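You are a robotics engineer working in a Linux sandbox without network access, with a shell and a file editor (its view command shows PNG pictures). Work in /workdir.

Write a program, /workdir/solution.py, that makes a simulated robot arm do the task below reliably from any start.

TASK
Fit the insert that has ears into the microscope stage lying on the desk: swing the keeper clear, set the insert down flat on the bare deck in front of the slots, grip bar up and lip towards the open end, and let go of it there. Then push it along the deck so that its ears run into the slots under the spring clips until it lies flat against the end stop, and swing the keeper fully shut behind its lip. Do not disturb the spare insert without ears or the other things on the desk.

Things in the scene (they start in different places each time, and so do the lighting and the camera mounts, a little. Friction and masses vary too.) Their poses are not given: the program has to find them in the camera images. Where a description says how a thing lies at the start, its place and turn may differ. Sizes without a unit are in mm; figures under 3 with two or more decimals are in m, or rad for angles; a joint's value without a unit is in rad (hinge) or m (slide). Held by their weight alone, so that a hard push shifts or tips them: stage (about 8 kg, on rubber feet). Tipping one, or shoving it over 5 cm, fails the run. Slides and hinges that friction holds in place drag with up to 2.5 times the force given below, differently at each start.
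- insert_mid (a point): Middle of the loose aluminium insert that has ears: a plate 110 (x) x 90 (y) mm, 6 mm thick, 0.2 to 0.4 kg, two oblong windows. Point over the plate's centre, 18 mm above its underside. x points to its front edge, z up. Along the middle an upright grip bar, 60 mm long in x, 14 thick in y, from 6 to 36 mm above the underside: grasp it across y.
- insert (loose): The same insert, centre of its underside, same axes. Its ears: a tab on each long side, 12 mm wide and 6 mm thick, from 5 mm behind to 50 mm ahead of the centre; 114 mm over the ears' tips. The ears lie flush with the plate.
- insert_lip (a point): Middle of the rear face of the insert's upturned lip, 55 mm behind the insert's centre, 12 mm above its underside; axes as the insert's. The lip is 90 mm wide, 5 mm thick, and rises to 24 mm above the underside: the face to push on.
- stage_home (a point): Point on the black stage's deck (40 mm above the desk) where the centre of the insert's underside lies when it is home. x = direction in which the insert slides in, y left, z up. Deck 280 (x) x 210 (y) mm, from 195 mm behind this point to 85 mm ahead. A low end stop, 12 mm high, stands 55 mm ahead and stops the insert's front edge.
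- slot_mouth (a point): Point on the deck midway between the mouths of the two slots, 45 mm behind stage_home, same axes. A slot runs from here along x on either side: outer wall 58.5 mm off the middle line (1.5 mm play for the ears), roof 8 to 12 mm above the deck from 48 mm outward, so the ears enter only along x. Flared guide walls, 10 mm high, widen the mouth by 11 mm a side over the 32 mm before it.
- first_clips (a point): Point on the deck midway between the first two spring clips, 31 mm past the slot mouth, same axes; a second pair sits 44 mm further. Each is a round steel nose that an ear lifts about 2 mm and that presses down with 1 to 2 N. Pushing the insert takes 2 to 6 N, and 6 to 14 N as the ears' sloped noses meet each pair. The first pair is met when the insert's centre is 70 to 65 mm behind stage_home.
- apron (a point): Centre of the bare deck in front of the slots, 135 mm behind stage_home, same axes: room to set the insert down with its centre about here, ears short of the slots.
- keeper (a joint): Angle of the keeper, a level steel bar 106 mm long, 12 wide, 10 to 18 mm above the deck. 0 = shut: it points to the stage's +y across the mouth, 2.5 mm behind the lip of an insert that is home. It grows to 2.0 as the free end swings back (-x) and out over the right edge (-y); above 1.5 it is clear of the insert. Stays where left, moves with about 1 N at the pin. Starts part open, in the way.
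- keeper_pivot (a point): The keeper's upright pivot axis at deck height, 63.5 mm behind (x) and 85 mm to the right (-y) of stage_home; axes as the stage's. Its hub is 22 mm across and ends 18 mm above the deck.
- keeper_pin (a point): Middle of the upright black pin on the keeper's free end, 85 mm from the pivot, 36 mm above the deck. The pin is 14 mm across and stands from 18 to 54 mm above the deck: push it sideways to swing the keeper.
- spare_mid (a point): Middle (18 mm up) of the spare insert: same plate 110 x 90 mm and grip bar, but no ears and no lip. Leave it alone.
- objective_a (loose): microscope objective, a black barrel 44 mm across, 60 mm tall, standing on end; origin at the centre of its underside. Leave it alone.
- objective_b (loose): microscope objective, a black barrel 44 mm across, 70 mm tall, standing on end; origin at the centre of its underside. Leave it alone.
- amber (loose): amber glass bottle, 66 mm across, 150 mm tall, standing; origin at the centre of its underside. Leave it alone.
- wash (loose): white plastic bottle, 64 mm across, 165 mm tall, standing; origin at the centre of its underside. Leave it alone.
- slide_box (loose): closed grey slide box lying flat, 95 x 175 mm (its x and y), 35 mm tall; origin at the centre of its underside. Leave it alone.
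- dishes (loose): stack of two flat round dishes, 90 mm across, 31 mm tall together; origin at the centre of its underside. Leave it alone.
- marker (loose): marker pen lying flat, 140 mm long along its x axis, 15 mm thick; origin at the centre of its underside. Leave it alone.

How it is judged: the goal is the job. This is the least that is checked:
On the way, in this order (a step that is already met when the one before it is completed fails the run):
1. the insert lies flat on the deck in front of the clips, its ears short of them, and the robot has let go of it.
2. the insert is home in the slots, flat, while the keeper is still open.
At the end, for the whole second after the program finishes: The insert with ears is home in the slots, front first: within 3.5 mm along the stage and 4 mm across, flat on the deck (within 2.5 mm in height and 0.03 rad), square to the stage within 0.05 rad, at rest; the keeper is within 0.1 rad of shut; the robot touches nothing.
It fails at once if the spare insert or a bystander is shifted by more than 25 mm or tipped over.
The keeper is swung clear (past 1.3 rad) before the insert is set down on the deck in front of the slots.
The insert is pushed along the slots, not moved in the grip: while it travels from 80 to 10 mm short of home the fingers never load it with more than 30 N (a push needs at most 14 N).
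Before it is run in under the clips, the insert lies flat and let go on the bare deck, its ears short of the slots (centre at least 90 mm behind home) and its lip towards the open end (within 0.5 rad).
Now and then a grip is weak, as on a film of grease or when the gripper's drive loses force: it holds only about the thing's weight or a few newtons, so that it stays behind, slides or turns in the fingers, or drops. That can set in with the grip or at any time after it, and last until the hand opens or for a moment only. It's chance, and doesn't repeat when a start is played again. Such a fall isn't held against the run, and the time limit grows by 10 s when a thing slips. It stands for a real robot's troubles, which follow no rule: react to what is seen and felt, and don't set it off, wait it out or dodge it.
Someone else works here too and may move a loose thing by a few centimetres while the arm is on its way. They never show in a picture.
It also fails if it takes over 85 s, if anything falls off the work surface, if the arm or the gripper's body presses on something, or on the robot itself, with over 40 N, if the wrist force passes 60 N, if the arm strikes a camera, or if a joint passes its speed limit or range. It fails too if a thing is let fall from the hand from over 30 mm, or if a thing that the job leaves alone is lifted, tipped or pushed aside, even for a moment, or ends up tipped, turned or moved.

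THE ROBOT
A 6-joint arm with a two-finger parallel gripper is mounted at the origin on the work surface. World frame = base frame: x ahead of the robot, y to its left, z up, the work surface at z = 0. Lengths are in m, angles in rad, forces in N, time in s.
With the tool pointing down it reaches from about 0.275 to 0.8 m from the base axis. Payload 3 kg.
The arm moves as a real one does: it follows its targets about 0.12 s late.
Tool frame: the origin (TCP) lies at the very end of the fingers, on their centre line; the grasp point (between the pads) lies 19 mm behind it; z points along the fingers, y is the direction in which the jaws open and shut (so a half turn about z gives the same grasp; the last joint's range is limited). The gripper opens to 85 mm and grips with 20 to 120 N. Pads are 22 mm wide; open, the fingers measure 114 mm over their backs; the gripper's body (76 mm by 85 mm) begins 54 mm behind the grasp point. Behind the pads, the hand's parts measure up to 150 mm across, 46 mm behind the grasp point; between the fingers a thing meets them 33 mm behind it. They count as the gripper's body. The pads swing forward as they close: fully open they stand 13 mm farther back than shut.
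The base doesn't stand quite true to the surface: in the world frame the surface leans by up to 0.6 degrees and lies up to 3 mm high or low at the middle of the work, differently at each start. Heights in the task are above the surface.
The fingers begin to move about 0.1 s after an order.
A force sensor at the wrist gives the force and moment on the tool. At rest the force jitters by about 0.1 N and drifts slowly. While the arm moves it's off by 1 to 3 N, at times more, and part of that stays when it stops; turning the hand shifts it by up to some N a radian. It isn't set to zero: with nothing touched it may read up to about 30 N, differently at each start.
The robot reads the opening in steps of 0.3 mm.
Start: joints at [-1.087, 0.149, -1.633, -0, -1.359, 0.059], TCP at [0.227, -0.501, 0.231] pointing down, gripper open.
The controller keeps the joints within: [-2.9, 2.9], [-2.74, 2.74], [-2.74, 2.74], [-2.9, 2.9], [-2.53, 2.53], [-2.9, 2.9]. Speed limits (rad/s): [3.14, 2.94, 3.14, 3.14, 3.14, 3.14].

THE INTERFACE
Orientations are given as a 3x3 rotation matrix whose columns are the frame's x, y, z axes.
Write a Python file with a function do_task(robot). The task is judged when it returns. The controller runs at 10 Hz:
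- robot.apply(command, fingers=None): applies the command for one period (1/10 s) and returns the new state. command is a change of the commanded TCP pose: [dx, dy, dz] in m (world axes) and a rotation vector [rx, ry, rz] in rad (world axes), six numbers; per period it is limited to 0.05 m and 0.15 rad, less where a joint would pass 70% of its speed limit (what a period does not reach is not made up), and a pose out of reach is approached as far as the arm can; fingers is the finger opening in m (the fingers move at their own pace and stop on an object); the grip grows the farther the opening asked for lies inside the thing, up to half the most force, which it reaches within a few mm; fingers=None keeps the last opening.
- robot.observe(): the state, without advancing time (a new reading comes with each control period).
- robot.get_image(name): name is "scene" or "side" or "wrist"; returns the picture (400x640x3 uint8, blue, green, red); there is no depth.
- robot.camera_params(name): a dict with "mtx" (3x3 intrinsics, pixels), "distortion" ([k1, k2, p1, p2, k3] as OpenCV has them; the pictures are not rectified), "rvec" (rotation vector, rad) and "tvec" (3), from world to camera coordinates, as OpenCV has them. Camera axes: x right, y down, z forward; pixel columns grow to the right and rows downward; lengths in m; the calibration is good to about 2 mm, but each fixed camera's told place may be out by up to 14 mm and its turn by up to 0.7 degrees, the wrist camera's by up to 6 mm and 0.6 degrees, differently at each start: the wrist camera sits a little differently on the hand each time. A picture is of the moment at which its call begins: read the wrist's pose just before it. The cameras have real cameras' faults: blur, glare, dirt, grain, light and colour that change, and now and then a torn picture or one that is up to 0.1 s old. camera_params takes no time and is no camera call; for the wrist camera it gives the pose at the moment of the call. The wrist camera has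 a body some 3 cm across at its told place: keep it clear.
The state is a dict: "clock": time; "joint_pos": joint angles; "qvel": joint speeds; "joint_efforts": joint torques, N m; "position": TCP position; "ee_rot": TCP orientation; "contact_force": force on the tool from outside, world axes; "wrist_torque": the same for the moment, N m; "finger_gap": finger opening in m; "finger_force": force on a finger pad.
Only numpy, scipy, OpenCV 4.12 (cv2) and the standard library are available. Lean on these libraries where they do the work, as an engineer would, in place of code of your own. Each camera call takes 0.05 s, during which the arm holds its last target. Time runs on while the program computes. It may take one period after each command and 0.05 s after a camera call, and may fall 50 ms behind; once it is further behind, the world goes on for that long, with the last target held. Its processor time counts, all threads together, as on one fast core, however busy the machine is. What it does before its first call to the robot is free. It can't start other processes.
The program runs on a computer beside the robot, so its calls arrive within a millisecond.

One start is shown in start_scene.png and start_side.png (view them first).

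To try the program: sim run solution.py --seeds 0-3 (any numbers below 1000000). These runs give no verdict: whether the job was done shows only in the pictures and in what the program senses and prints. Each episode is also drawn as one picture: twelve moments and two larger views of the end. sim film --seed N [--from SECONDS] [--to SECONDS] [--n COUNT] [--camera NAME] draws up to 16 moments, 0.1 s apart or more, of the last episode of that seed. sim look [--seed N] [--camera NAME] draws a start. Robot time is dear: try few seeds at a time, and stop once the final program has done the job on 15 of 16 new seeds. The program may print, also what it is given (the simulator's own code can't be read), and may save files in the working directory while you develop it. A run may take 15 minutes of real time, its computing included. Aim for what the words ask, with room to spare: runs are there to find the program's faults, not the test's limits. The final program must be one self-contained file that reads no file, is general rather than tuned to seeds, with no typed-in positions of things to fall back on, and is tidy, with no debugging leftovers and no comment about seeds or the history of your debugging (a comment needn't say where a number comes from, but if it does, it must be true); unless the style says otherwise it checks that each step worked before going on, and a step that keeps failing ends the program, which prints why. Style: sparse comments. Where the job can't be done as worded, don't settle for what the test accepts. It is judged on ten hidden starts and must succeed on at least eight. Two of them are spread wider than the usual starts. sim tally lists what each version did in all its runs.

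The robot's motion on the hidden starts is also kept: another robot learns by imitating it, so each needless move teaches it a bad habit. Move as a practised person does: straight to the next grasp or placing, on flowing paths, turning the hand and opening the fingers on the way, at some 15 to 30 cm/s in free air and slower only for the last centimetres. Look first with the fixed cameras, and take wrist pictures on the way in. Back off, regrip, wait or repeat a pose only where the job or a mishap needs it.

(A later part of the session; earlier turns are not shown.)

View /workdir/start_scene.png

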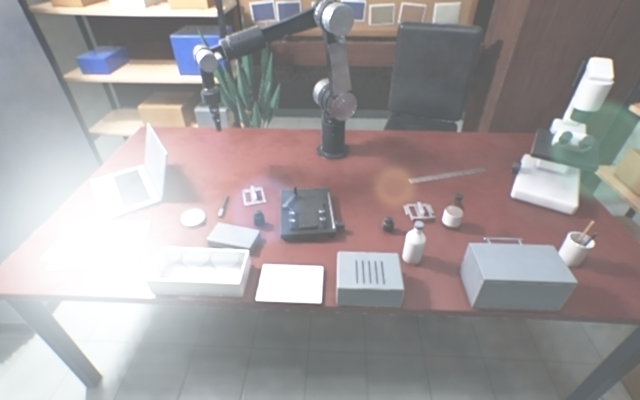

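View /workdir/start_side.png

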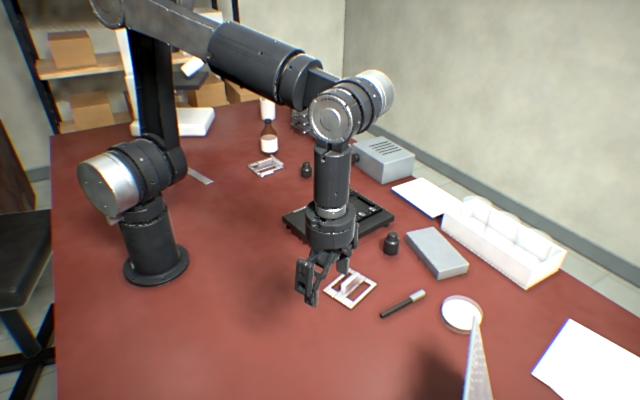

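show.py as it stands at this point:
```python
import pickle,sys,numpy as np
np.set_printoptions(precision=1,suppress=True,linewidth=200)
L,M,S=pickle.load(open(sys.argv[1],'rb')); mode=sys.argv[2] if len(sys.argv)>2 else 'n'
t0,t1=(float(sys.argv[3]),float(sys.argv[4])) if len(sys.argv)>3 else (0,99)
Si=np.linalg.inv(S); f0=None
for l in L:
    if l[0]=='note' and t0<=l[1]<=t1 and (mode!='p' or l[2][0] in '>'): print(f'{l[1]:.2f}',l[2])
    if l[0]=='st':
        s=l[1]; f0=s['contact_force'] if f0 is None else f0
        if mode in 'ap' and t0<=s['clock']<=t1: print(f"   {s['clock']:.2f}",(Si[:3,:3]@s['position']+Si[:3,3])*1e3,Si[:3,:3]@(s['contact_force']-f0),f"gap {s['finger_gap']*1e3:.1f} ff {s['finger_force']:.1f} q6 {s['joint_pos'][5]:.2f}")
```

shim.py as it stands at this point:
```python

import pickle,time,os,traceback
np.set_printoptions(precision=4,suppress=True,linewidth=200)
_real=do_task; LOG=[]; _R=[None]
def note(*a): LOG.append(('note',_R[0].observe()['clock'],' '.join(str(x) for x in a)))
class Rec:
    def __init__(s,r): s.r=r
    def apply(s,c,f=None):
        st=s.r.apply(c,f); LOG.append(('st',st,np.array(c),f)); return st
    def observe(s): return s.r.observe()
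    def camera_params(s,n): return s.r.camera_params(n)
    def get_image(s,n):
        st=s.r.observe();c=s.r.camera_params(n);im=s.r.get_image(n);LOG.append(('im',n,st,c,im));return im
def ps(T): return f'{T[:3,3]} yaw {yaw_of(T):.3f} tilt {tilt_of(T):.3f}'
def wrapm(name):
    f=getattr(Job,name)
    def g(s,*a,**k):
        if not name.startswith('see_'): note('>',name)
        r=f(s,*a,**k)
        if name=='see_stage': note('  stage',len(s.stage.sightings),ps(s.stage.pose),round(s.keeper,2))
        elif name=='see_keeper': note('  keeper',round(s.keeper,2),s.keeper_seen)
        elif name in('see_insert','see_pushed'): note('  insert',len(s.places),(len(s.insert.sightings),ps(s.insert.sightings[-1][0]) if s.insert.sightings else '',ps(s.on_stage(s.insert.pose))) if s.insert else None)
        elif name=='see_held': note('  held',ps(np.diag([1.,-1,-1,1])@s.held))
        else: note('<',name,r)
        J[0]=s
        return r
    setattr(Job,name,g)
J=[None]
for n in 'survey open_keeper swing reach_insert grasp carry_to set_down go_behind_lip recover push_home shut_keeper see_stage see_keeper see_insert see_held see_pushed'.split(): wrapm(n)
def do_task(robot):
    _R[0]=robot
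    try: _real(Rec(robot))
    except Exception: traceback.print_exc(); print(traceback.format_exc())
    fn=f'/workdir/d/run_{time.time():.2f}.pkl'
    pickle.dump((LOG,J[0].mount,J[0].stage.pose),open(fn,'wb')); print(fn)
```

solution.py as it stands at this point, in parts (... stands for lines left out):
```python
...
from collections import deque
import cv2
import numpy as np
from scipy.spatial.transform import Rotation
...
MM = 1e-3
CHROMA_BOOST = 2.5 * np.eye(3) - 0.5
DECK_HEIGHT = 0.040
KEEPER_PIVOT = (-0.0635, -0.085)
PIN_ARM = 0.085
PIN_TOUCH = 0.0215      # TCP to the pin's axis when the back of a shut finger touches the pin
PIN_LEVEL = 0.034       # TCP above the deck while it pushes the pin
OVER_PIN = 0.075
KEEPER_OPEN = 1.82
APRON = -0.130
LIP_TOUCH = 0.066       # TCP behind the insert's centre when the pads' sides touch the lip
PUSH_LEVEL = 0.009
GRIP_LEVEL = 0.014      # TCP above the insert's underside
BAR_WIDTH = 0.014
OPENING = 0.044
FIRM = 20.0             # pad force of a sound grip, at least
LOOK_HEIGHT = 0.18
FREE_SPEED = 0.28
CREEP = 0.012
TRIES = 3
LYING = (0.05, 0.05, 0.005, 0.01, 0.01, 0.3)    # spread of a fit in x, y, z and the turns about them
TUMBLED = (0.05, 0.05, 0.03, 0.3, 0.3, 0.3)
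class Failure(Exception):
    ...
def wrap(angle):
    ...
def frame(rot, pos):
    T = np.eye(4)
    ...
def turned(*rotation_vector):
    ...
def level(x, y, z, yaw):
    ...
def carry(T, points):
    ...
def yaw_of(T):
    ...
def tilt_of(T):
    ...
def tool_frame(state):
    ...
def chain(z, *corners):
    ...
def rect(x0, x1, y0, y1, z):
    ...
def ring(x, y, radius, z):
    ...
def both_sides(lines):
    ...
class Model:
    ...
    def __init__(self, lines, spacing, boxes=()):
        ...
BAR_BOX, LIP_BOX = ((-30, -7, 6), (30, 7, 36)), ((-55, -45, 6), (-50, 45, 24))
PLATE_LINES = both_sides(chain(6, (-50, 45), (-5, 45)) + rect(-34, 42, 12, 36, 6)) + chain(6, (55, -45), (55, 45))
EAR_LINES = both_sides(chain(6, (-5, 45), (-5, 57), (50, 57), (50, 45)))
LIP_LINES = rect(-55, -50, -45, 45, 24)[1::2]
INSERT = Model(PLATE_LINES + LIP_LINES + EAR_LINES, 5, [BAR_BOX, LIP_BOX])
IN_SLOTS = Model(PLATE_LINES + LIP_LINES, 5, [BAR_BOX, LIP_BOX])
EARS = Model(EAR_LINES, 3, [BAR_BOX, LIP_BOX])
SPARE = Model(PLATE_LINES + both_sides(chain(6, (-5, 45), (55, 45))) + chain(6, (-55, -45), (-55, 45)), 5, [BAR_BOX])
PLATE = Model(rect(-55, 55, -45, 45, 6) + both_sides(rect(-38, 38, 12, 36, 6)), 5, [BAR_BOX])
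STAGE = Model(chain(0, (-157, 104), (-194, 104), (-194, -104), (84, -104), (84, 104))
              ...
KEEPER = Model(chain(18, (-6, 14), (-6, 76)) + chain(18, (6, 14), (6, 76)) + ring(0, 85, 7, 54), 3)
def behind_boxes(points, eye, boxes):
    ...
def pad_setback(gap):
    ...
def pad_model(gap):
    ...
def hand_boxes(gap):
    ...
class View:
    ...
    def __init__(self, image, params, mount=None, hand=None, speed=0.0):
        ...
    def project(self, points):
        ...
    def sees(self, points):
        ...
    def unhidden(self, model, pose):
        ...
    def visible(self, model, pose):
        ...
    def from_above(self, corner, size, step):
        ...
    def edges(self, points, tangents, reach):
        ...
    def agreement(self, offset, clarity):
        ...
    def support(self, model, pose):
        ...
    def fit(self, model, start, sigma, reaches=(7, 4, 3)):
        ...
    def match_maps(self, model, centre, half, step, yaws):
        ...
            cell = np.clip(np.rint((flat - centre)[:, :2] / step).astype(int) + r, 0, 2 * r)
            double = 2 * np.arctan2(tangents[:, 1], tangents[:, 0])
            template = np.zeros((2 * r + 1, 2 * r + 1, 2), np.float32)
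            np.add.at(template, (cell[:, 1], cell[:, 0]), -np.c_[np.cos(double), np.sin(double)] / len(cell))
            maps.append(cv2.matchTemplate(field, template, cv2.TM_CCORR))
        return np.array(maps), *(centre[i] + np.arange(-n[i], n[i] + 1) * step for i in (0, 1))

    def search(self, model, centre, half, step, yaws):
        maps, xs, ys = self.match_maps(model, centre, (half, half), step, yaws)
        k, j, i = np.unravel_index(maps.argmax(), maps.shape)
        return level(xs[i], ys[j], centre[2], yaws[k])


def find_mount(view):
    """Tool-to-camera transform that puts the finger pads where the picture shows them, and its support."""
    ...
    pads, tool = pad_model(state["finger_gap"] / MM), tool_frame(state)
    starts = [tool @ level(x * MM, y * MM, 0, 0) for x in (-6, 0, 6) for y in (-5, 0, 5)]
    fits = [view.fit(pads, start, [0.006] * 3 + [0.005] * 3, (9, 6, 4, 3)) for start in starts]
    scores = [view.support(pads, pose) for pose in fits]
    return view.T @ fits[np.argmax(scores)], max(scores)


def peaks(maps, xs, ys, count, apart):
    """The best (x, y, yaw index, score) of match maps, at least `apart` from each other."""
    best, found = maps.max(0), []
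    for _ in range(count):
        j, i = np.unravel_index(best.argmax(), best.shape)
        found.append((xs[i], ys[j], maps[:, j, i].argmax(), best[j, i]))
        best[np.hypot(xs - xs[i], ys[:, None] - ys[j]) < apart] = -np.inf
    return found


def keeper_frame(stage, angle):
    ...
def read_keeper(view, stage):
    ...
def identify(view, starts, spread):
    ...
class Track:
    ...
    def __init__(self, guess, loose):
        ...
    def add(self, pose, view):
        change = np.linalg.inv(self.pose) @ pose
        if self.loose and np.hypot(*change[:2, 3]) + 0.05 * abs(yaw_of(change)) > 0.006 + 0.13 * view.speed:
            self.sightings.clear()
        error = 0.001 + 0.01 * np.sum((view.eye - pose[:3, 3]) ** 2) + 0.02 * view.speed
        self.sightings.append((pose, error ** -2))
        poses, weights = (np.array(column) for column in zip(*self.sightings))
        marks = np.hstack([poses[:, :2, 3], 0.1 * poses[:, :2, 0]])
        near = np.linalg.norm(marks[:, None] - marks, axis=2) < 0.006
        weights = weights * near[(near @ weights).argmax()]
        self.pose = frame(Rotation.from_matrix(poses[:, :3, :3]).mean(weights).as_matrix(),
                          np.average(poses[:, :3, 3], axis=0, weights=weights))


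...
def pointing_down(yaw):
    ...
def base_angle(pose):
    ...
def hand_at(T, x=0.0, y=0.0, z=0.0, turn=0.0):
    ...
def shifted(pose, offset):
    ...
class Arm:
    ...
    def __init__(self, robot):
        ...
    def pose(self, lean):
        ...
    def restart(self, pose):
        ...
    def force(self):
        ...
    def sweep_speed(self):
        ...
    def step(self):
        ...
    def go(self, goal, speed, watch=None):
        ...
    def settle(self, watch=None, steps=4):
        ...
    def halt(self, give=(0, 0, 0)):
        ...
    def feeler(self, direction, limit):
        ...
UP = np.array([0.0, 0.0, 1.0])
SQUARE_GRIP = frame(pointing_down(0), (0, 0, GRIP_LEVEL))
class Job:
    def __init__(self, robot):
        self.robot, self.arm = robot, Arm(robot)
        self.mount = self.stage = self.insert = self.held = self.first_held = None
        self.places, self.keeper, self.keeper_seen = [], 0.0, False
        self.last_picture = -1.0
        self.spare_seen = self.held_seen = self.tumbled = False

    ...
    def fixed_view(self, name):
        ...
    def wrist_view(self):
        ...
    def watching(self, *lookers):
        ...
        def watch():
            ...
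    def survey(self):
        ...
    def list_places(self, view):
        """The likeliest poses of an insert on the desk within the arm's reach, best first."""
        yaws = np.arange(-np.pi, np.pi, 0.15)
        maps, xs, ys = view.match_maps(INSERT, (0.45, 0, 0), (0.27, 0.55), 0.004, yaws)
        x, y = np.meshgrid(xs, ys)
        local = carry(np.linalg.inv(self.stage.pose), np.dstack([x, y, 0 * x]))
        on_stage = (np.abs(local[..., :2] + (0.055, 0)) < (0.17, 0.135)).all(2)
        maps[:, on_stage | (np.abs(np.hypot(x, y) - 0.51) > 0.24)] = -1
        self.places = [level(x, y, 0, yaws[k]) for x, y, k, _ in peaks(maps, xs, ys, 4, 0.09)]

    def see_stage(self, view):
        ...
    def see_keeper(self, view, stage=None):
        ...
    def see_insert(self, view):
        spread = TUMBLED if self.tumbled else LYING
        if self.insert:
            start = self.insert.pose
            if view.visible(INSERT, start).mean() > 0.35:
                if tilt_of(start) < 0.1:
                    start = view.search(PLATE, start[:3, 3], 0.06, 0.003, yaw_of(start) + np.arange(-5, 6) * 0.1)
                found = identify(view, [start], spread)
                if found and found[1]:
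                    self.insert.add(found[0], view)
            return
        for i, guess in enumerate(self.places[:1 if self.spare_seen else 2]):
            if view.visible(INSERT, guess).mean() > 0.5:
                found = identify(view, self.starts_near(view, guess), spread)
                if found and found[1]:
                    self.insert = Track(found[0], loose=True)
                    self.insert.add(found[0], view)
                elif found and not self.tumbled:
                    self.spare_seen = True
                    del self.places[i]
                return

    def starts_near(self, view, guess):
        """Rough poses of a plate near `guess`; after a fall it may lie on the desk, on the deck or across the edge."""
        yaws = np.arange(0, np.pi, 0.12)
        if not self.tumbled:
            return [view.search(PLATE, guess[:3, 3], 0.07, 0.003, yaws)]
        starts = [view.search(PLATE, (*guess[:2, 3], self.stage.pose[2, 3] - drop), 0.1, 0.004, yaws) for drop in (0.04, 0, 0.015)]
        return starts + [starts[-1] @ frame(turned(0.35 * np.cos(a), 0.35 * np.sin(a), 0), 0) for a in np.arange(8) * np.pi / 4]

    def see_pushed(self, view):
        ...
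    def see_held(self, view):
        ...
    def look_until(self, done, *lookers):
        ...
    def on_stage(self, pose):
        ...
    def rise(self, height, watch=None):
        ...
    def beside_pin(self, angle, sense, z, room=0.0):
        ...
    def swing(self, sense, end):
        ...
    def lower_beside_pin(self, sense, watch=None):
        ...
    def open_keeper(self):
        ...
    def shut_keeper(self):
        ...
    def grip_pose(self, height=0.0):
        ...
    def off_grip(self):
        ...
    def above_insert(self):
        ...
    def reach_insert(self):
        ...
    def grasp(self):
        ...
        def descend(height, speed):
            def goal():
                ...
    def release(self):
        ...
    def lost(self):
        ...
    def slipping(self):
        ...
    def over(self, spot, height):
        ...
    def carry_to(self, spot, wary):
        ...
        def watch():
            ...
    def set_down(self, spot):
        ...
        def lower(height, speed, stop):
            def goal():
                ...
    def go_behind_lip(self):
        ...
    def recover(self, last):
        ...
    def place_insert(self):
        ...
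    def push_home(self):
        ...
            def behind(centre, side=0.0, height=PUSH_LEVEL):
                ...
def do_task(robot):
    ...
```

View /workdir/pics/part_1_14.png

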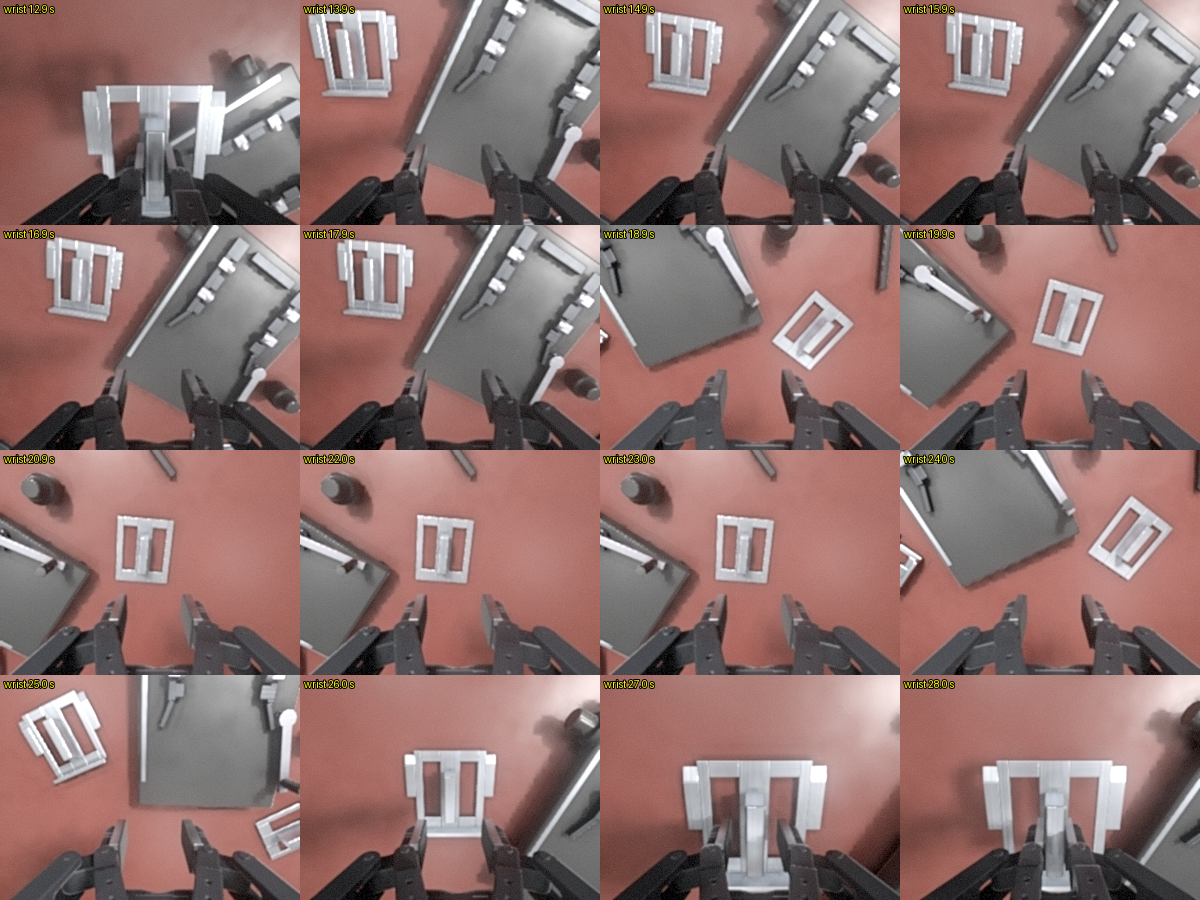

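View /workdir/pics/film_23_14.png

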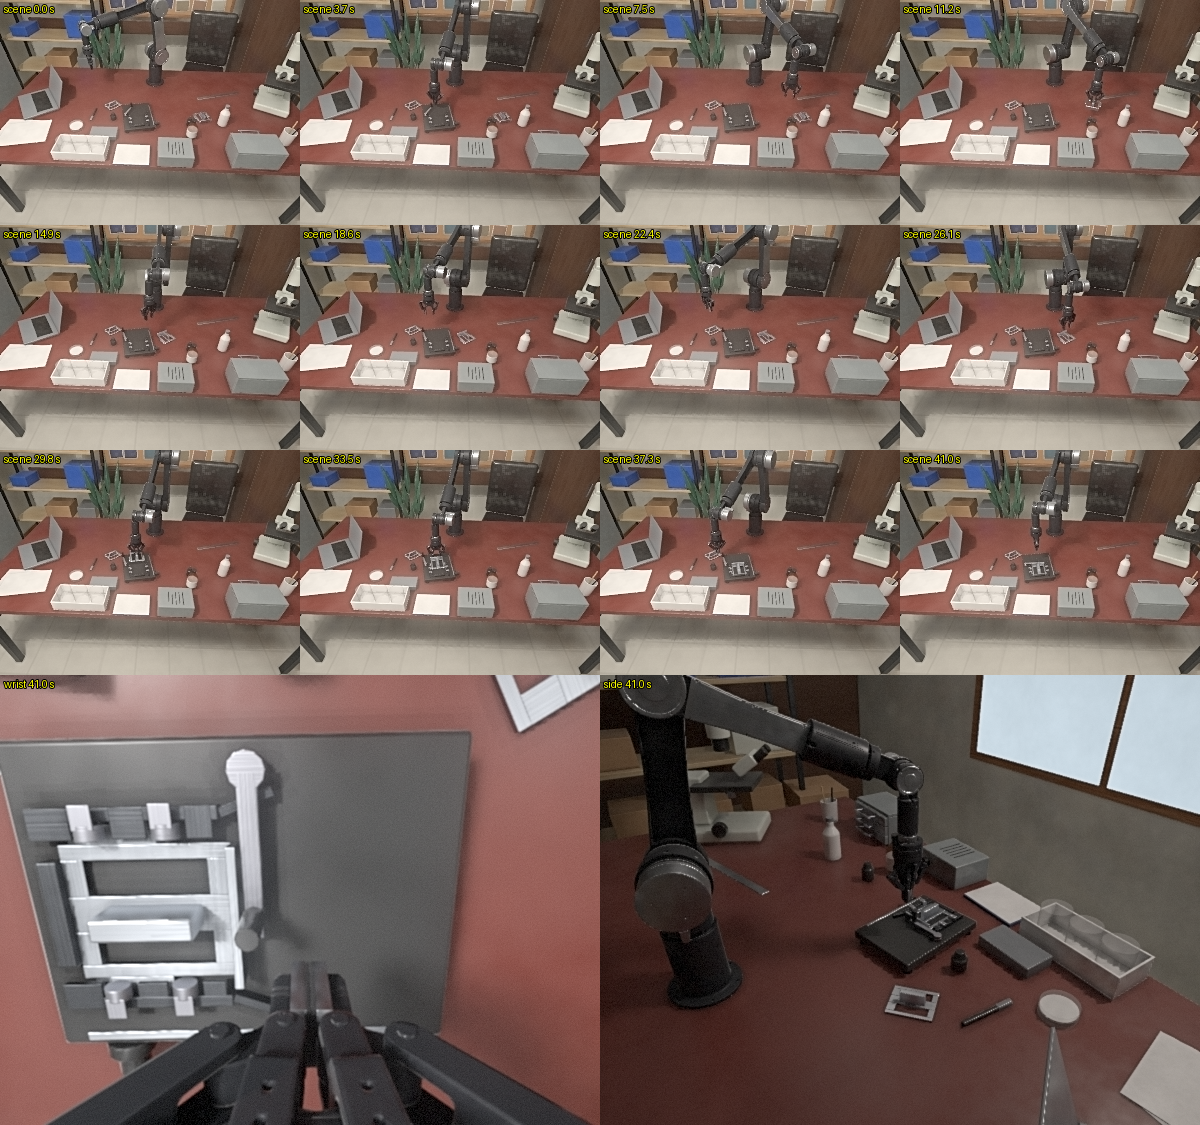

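```bash
cd /workdir; python3 - <<'E'
s=open('solution.py').read()
def rep(a,b):
    global s
    assert s.count(a)==1,a
    s=s.replace(a,b)
rep("self.spare_seen = self.held_seen = self.tumbled = False","self.held_seen = self.tumbled = False")
rep("self.mount = self.stage = self.insert = self.held","self.mount = self.stage = self.insert = self.spare = self.held")
rep("[:1 if self.spare_seen else 2]","[:2 if self.spare is None else 1]")
rep('''                elif found and not self.tumbled:
                    self.spare_seen = True
''','''                elif found and self.spare is None:
                    self.spare = found[0]
''')
rep('''    def search(self, model, centre, half, step, yaws):
        maps, xs, ys = self.match_maps(model, centre, (half, half), step, yaws)
''','''    def search(self, model, centre, half, step, yaws, avoid=None):
        maps, xs, ys = self.match_maps(model, centre, (half, half), step, yaws)
        rule_out(maps, xs, ys, avoid)
''')
rep('''def peaks(''','''def rule_out(maps, xs, ys, pose):
    if pose is not None:
        maps[:, np.hypot(xs - pose[0, 3], ys[:, None] - pose[1, 3]) < 0.05] = -1


def peaks(''')
rep("        self.places = [level(x, y, 0,","        rule_out(maps, xs, ys, self.spare)\n        self.places = [level(x, y, 0,")
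rep('''        starts = [view.search(PLATE, (*guess[:2, 3], self.stage.pose[2, 3] - drop), 0.1, 0.004, yaws) for drop in (0.04, 0, 0.015)]
''','''        starts = [view.search(PLATE, (*guess[:2, 3], self.stage.pose[2, 3] - drop), 0.18, 0.004, yaws, self.spare)
                  for drop in (DECK_HEIGHT, 0, 0.015)]
''')
rep("np.hstack([poses[:, :2, 3], 0.1","np.hstack([poses[:, :3, 3] * (1, 1, 0.8), 0.1")
open('solution.py','w').write(s)
s=open('shim.py').read().replace("LOG.append(('im',n,st,c,im))","LOG.append(('im',n,st,c,cv2.imencode('.jpg',im,[1,95])[1]))");open('shim.py','w').write(s)
E
mk(){ cat solution.py shim.py drop.py > $1; echo "COND=lambda p: $2" >> $1; }
mk dB.py "abs(p[1])<0.165 and p[2]>0.06"; mk dC.py "abs(p[1])<0.145 and p[2]>0.06"
sim run dB.py --seeds 17 &  sim run dB.py --seeds 6 & sim run dC.py --seeds 20 & sim run dC.py --seeds 1 & wait
```

```text
seed 1: ran (27.4 s, 0.65 s of it while the program computed)
  peaks (forces smoothed over 0.04 s; joint_speed as a share of its limit): {'wrist_N': 22.32, 'joint_speed': 0.57}
  printed:
    forced drop at 8.4583 [-0.2465 -0.139   0.0717]
    the insert slipped out of the fingers
    insert home, keeper shut (0.00 rad)
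    /workdir/d/run_1799226762.81.pkl
seed 17: ran (25.0 s, 1.1 s of it while the program computed)
  peaks (forces smoothed over 0.04 s; joint_speed as a share of its limit): {'wrist_N': 16.51, 'joint_speed': 0.43}
  printed:
    forced drop at 10.1167 [-0.1654  0.1502  0.0837]
    the insert slipped out of the fingers
    the grip bar is not between the fingers
    the grip bar is not between the fingers
    the grip bar is not between the fingers
    the grip bar is not between the fingers
    stopped: the insert cannot be set down on the apron
    /workdir/d/run_1799226764.62.pkl
seed 20: ran (28.64 s, 0.59 s of it while the program computed)
  peaks (forces smoothed over 0.04 s; joint_speed as a share of its limit): {'wrist_N': 20.5, 'joint_speed': 0.46}; upsets: ['insert was moved 26 mm at 6.2 s']
  printed:
    forced drop at 10.75 [-0.1165  0.1178  0.0878]
    the insert slipped out of the fingers
    insert home, keeper shut (0.00 rad)
    /workdir/d/run_1799226764.68.pkl
seed 1 drawn, picture: /workdir/pics/film_24_1.png
1 run
seed 17 drawn, picture: /workdir/pics/film_26_17.png
1 run
seed 20 drawn, picture: /workdir/pics/film_27_20.png
1 run
seed 6: ran (29.82 s, 0.53 s of it while the program computed)
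  peaks (forces smoothed over 0.04 s; joint_speed as a share of its limit): {'wrist_N': 22.94, 'joint_speed': 0.47}
  printed:
    forced drop at 10.25 [-0.1163  0.152   0.086 ]
    the insert slipped out of the fingers
    insert home, keeper shut (0.00 rad)
    /workdir/d/run_1799226767.42.pkl
seed 6 drawn, picture: /workdir/pics/film_25_6.png
1 run
```

```bash
cd /workdir; python3 show.py d/run_1799226764.62.pkl a 10.2 17.5 | cut -c1-170; sim film --seed 17 --from 10.2 --to 16 --n 12 --camera wrist; cp $(ls -t pics/part* | head -1) d/m.png
```

View /workdir/d/m.png

```text
   10.22 [-159.7  128.8   84.7] [ 0.3  0.8 -1.1] gap 12.9 ff 59.4 q6 0.76
10.27   held [-0.0002  0.0001 -0.0129] yaw -0.004 tilt 0.013
   10.37 [-150.8   97.    87.3] [-0.5 -1.5  2. ] gap 19.9 ff 0.0 q6 0.61
   10.47 [-145.5   75.5   88.2] [0.  0.2 0. ] gap 19.9 ff 0.0 q6 0.50
10.52   held [-0.0002  0.0001 -0.0129] yaw -0.004 tilt 0.013
10.52 < carry_to True
10.52 > set_down
   10.62 [-139.8   43.6   88.2] [0.4 0.8 0.5] gap 0.6 ff 0.0 q6 0.35
   10.72 [-137.4   30.7   88.4] [ 0.3 -3.2 -0.1] gap 0.0 ff 0.0 q6 0.30
   10.82 [-138.1   37.    89.4] [-0.6  1.1  0.3] gap 0.0 ff 0.0 q6 0.33
10.82 < set_down False
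10.82 > recover
   10.92 [-139.2   41.4   89.8] [-0.4  0.1  0.3] gap 0.0 ff 0.0 q6 0.34
   11.02 [-138.8   40.8   90.9] [0.3 0.1 0.4] gap 13.2 ff 0.0 q6 0.34
11.07   keeper 1.76 True
   11.17 [-138.7   38.8   93.4] [ 0.2  0.2 -0.4] gap 35.7 ff 0.0 q6 0.33
   11.27 [-139.1   37.8   99.6] [-0.9  0.2 -0.9] gap 44.0 ff 0.0 q6 0.33
11.32   keeper 1.76 True
11.32 < recover None
11.32 > grasp
11.32 > reach_insert
   11.42 [-137.7   37.1  115.9] [ 0.5 -1.1 -0.3] gap 44.0 ff 0.0 q6 0.33
   11.52 [-137.9   35.5  125.8] [-1.   0.4  0.6] gap 44.0 ff 0.0 q6 0.32
11.79   insert 1 (1, '[0.5158 0.2162 0.0277] yaw 0.047 tilt 0.350', '[-0.1402  0.2043 -0.0116] yaw 0.121 tilt 0.349')
   11.89 [-137.4   33.6  137.7] [ 0.4 -0.2  0.1] gap 44.0 ff 0.0 q6 0.31
11.94   insert 1 (2, '[0.5158 0.2159 0.028 ] yaw 0.049 tilt 0.345', '[-0.1403  0.2042 -0.0115] yaw 0.122 tilt 0.346')
   12.04 [-137.9   37.4  140.7] [-0.1 -1.4  1.2] gap 44.0 ff 0.0 q6 0.29
   12.14 [-136.8   44.6  143.4] [ 0.5 -0.4  0.3] gap 44.0 ff 0.0 q6 0.26
12.19   insert 1 (3, '[0.5157 0.2142 0.0299] yaw 0.062 tilt 0.431', '[-0.1402  0.2038 -0.0111] yaw 0.124 tilt 0.360')
   12.29 [-135.1   60.9  147. ] [0.2 0.3 0.3] gap 44.0 ff 0.0 q6 0.22
   12.39 [-134.8   76.6  146.2] [ 0.5 -1.6 -0.3] gap 44.0 ff 0.0 q6 0.18
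12.44   insert 1 (3, '[0.5153 0.2122 0.03  ] yaw 0.120 tilt 0.396', '[-0.1402  0.2036 -0.0108] yaw 0.126 tilt 0.366')
   12.54 [-135.   100.1  143.2] [-0.9 -0.9  0.5] gap 44.0 ff 0.0 q6 0.11
12.54 < reach_insert None
   12.64 [-134.7  116.2  141.8] [-0.6 -0.7  0.9] gap 44.0 ff 0.0 q6 0.07
12.69   insert 1 (3, '[0.5153 0.2122 0.03  ] yaw 0.120 tilt 0.396', '[-0.1402  0.2036 -0.0108] yaw 0.126 tilt 0.366')
   12.79 [-133.6  135.5  136.1] [-0.2  0.3  1.7] gap 44.0 ff 0.0 q6 0.01
   12.89 [-132.5  144.4  129.9] [0.1 0.3 1.1] gap 44.0 ff 0.0 q6 -0.01
12.94   insert 1 (3, '[0.5176 0.2156 0.0309] yaw 0.002 tilt 0.396', '[-0.1384  0.2038 -0.0084] yaw 0.075 tilt 0.395')
   13.04 [-128.4  153.   118.5] [1.  0.2 2.1] gap 44.0 ff 0.0 q6 -0.04
   13.14 [-128.8  157.   108.6] [ 1.2 -0.5  1.5] gap 44.0 ff 0.0 q6 -0.04
13.19   insert 1 (3, '[0.5176 0.2156 0.0309] yaw 0.002 tilt 0.396', '[-0.1384  0.2038 -0.0084] yaw 0.075 tilt 0.395')
   13.29 [-133.7  162.1   91.3] [-0.2 -0.2  0.8] gap 44.0 ff 0.0 q6 -0.05
   13.39 [-135.2  165.7   80.7] [-0.1 -0.4 -0.3] gap 44.0 ff 0.0 q6 -0.05
13.44   insert 1 (3, '[0.5176 0.2156 0.0309] yaw 0.002 tilt 0.396', '[-0.1384  0.2038 -0.0084] yaw 0.075 tilt 0.395')
   13.54 [-138.3  170.7   66.6] [-0.9 -0.5  0.8] gap 44.0 ff 0.0 q6 -0.06
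   13.64 [-136.6  175.7   59.6] [-0.8 -0.   1.4] gap 44.0 ff 0.0 q6 -0.06
13.69   insert 1 (3, '[0.5167 0.2144 0.0332] yaw 0.058 tilt 0.300', '[-0.1392  0.2026 -0.0062] yaw 0.132 tilt 0.298')
   13.79 [-137.2  182.2   44.5] [-1.  -0.3  0.3] gap 44.0 ff 0.0 q6 -0.07
   13.89 [-138.6  186.5   34.6] [-0.4 -0.1 -0. ] gap 44.0 ff 0.0 q6 -0.07
13.94   insert 1 (3, '[0.5166 0.2146 0.0331] yaw 0.058 tilt 0.307', '[-0.1393  0.2027 -0.0062] yaw 0.132 tilt 0.302')
   14.04 [-143.   191.4   18.6] [-1.6 -0.8 -0.4] gap 44.0 ff 0.0 q6 -0.05
   14.14 [-139.4  194.    15.5] [ 0.5 -0.3 -0.1] gap 44.0 ff 0.0 q6 -0.03
   14.24 [-138.3  196.6   12. ] [-0.3  0.   0.2] gap 44.0 ff 0.0 q6 -0.01
   14.34 [-138.2  198.     8.6] [ 0.2 -0.1  0.1] gap 44.0 ff 0.0 q6 0.01
   14.44 [-138.4  198.7    6.9] [0.  0.2 0.3] gap 44.0 ff 0.0 q6 0.02
   14.54 [-138.5  198.6    6.8] [-0.1 -0.2  0.3] gap 30.8 ff 0.0 q6 0.02
   14.64 [-138.7  198.5    6.8] [ 0.1 -0.2  0.4] gap 15.8 ff 0.0 q6 0.02
   14.74 [-138.8  198.4    6.8] [0.  0.1 0.2] gap 1.2 ff 0.0 q6 0.02
14.74 < grasp False
14.74 > recover
   14.84 [-138.9  198.4    6.8] [-0.1  0.1  0.3] gap 0.0 ff 0.0 q6 0.02
   14.94 [-138.9  198.4    6.8] [-0.1  0.2  0.3] gap 13.2 ff 0.0 q6 0.02
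14.99   keeper 1.76 False
   15.09 [-140.5  197.7    8.5] [ 0.5 -0.5  0.1] gap 35.7 ff 0.0 q6 0.02
   15.19 [-140.5  197.7   15.9] [-0.7  0.3 -0.6] gap 44.0 ff 0.0 q6 0.03
15.24   keeper 1.76 False
15.24 < recover None
15.24 > grasp
15.24 > reach_insert
   15.34 [-138.5  198.1   33.4] [ 0.3 -0.2 -0.3] gap 44.0 ff 0.0 q6 0.04
   15.44 [-138.8  197.4   46.1] [ 0.2 -0.6  0.8] gap 44.0 ff 0.0 q6 0.07
15.69   insert 1 (1, '[0.5167 0.2147 0.0327] yaw 0.046 tilt 0.301', '[-0.1393  0.2029 -0.0066] yaw 0.120 tilt 0.299')
   15.79 [-138.2  198.8   68.2] [ 0.3  0.  -0.6] gap 44.0 ff 0.0 q6 0.12
15.84   insert 1 (2, '[0.5164 0.2146 0.0327] yaw 0.050 tilt 0.298', '[-0.1394  0.2028 -0.0066] yaw 0.122 tilt 0.297')
   15.94 [-139.8  193.7   80.7] [ 0.4  0.  -0.5] gap 44.0 ff 0.0 q6 0.13
15.94 < reach_insert None
   16.04 [-139.4  192.    91.1] [-0.8  0.4 -0.1] gap 44.0 ff 0.0 q6 0.13
16.09   insert 1 (3, '[0.5164 0.2144 0.0328] yaw 0.050 tilt 0.300', '[-0.1395  0.2027 -0.0066] yaw 0.123 tilt 0.298')
   16.19 [-134.2  183.6  100.1] [-0.   0.6  1.2] gap 44.0 ff 0.0 q6 0.10
   16.29 [-135.4  179.7   96.6] [-1.1 -1.1  0.2] gap 44.0 ff 0.0 q6 0.07
16.34   insert 1 (3, '[0.5164 0.2143 0.0331] yaw 0.053 tilt 0.305', '[-0.1395  0.2026 -0.0065] yaw 0.124 tilt 0.299')
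   16.44 [-134.1  178.1   82.6] [ 0.9 -0.6  1.6] gap 44.0 ff 0.0 q6 0.04
   16.54 [-133.7  179.1   67.5] [ 0.2 -0.3  0.1] gap 44.0 ff 0.0 q6 0.04
16.59   insert 1 (3, '[0.5167 0.2145 0.0334] yaw 0.050 tilt 0.310', '[-0.1395  0.2026 -0.0063] yaw 0.124 tilt 0.303')
   16.69 [-136.   183.4   45.2] [-0.7  0.6  1. ] gap 44.0 ff 0.0 q6 0.03
   16.79 [-136.3  187.9   35.3] [ 0.1 -0.4  0.7] gap 44.0 ff 0.0 q6 0.03
16.84   insert 1 (3, '[0.5165 0.2145 0.0329] yaw 0.056 tilt 0.300', '[-0.1394  0.2026 -0.0062] yaw 0.127 tilt 0.303')
   16.94 [-138.   193.2   21. ] [0.5 0.5 0.7] gap 44.0 ff 0.0 q6 0.03
   17.04 [-138.2  195.5   15.6] [-0.6 -0.2  0.6] gap 44.0 ff 0.0 q6 0.02
   17.14 [-138.4  197.2   10.9] [-0.2 -0.1 -0.2] gap 44.0 ff 0.0 q6 0.02
   17.24 [-138.8  198.     8. ] [-0.2 -0.1  0. ] gap 44.0 ff 0.0 q6 0.02
   17.34 [-138.8  198.2    7.5] [-0.2 -0.1  0.2] gap 30.8 ff 0.0 q6 0.02
   17.44 [-138.8  198.2    7.4] [-0.1 -0.1  0.2] gap 15.8 ff 0.0 q6 0.02
picture: /workdir/pics/part_2_17.png
```

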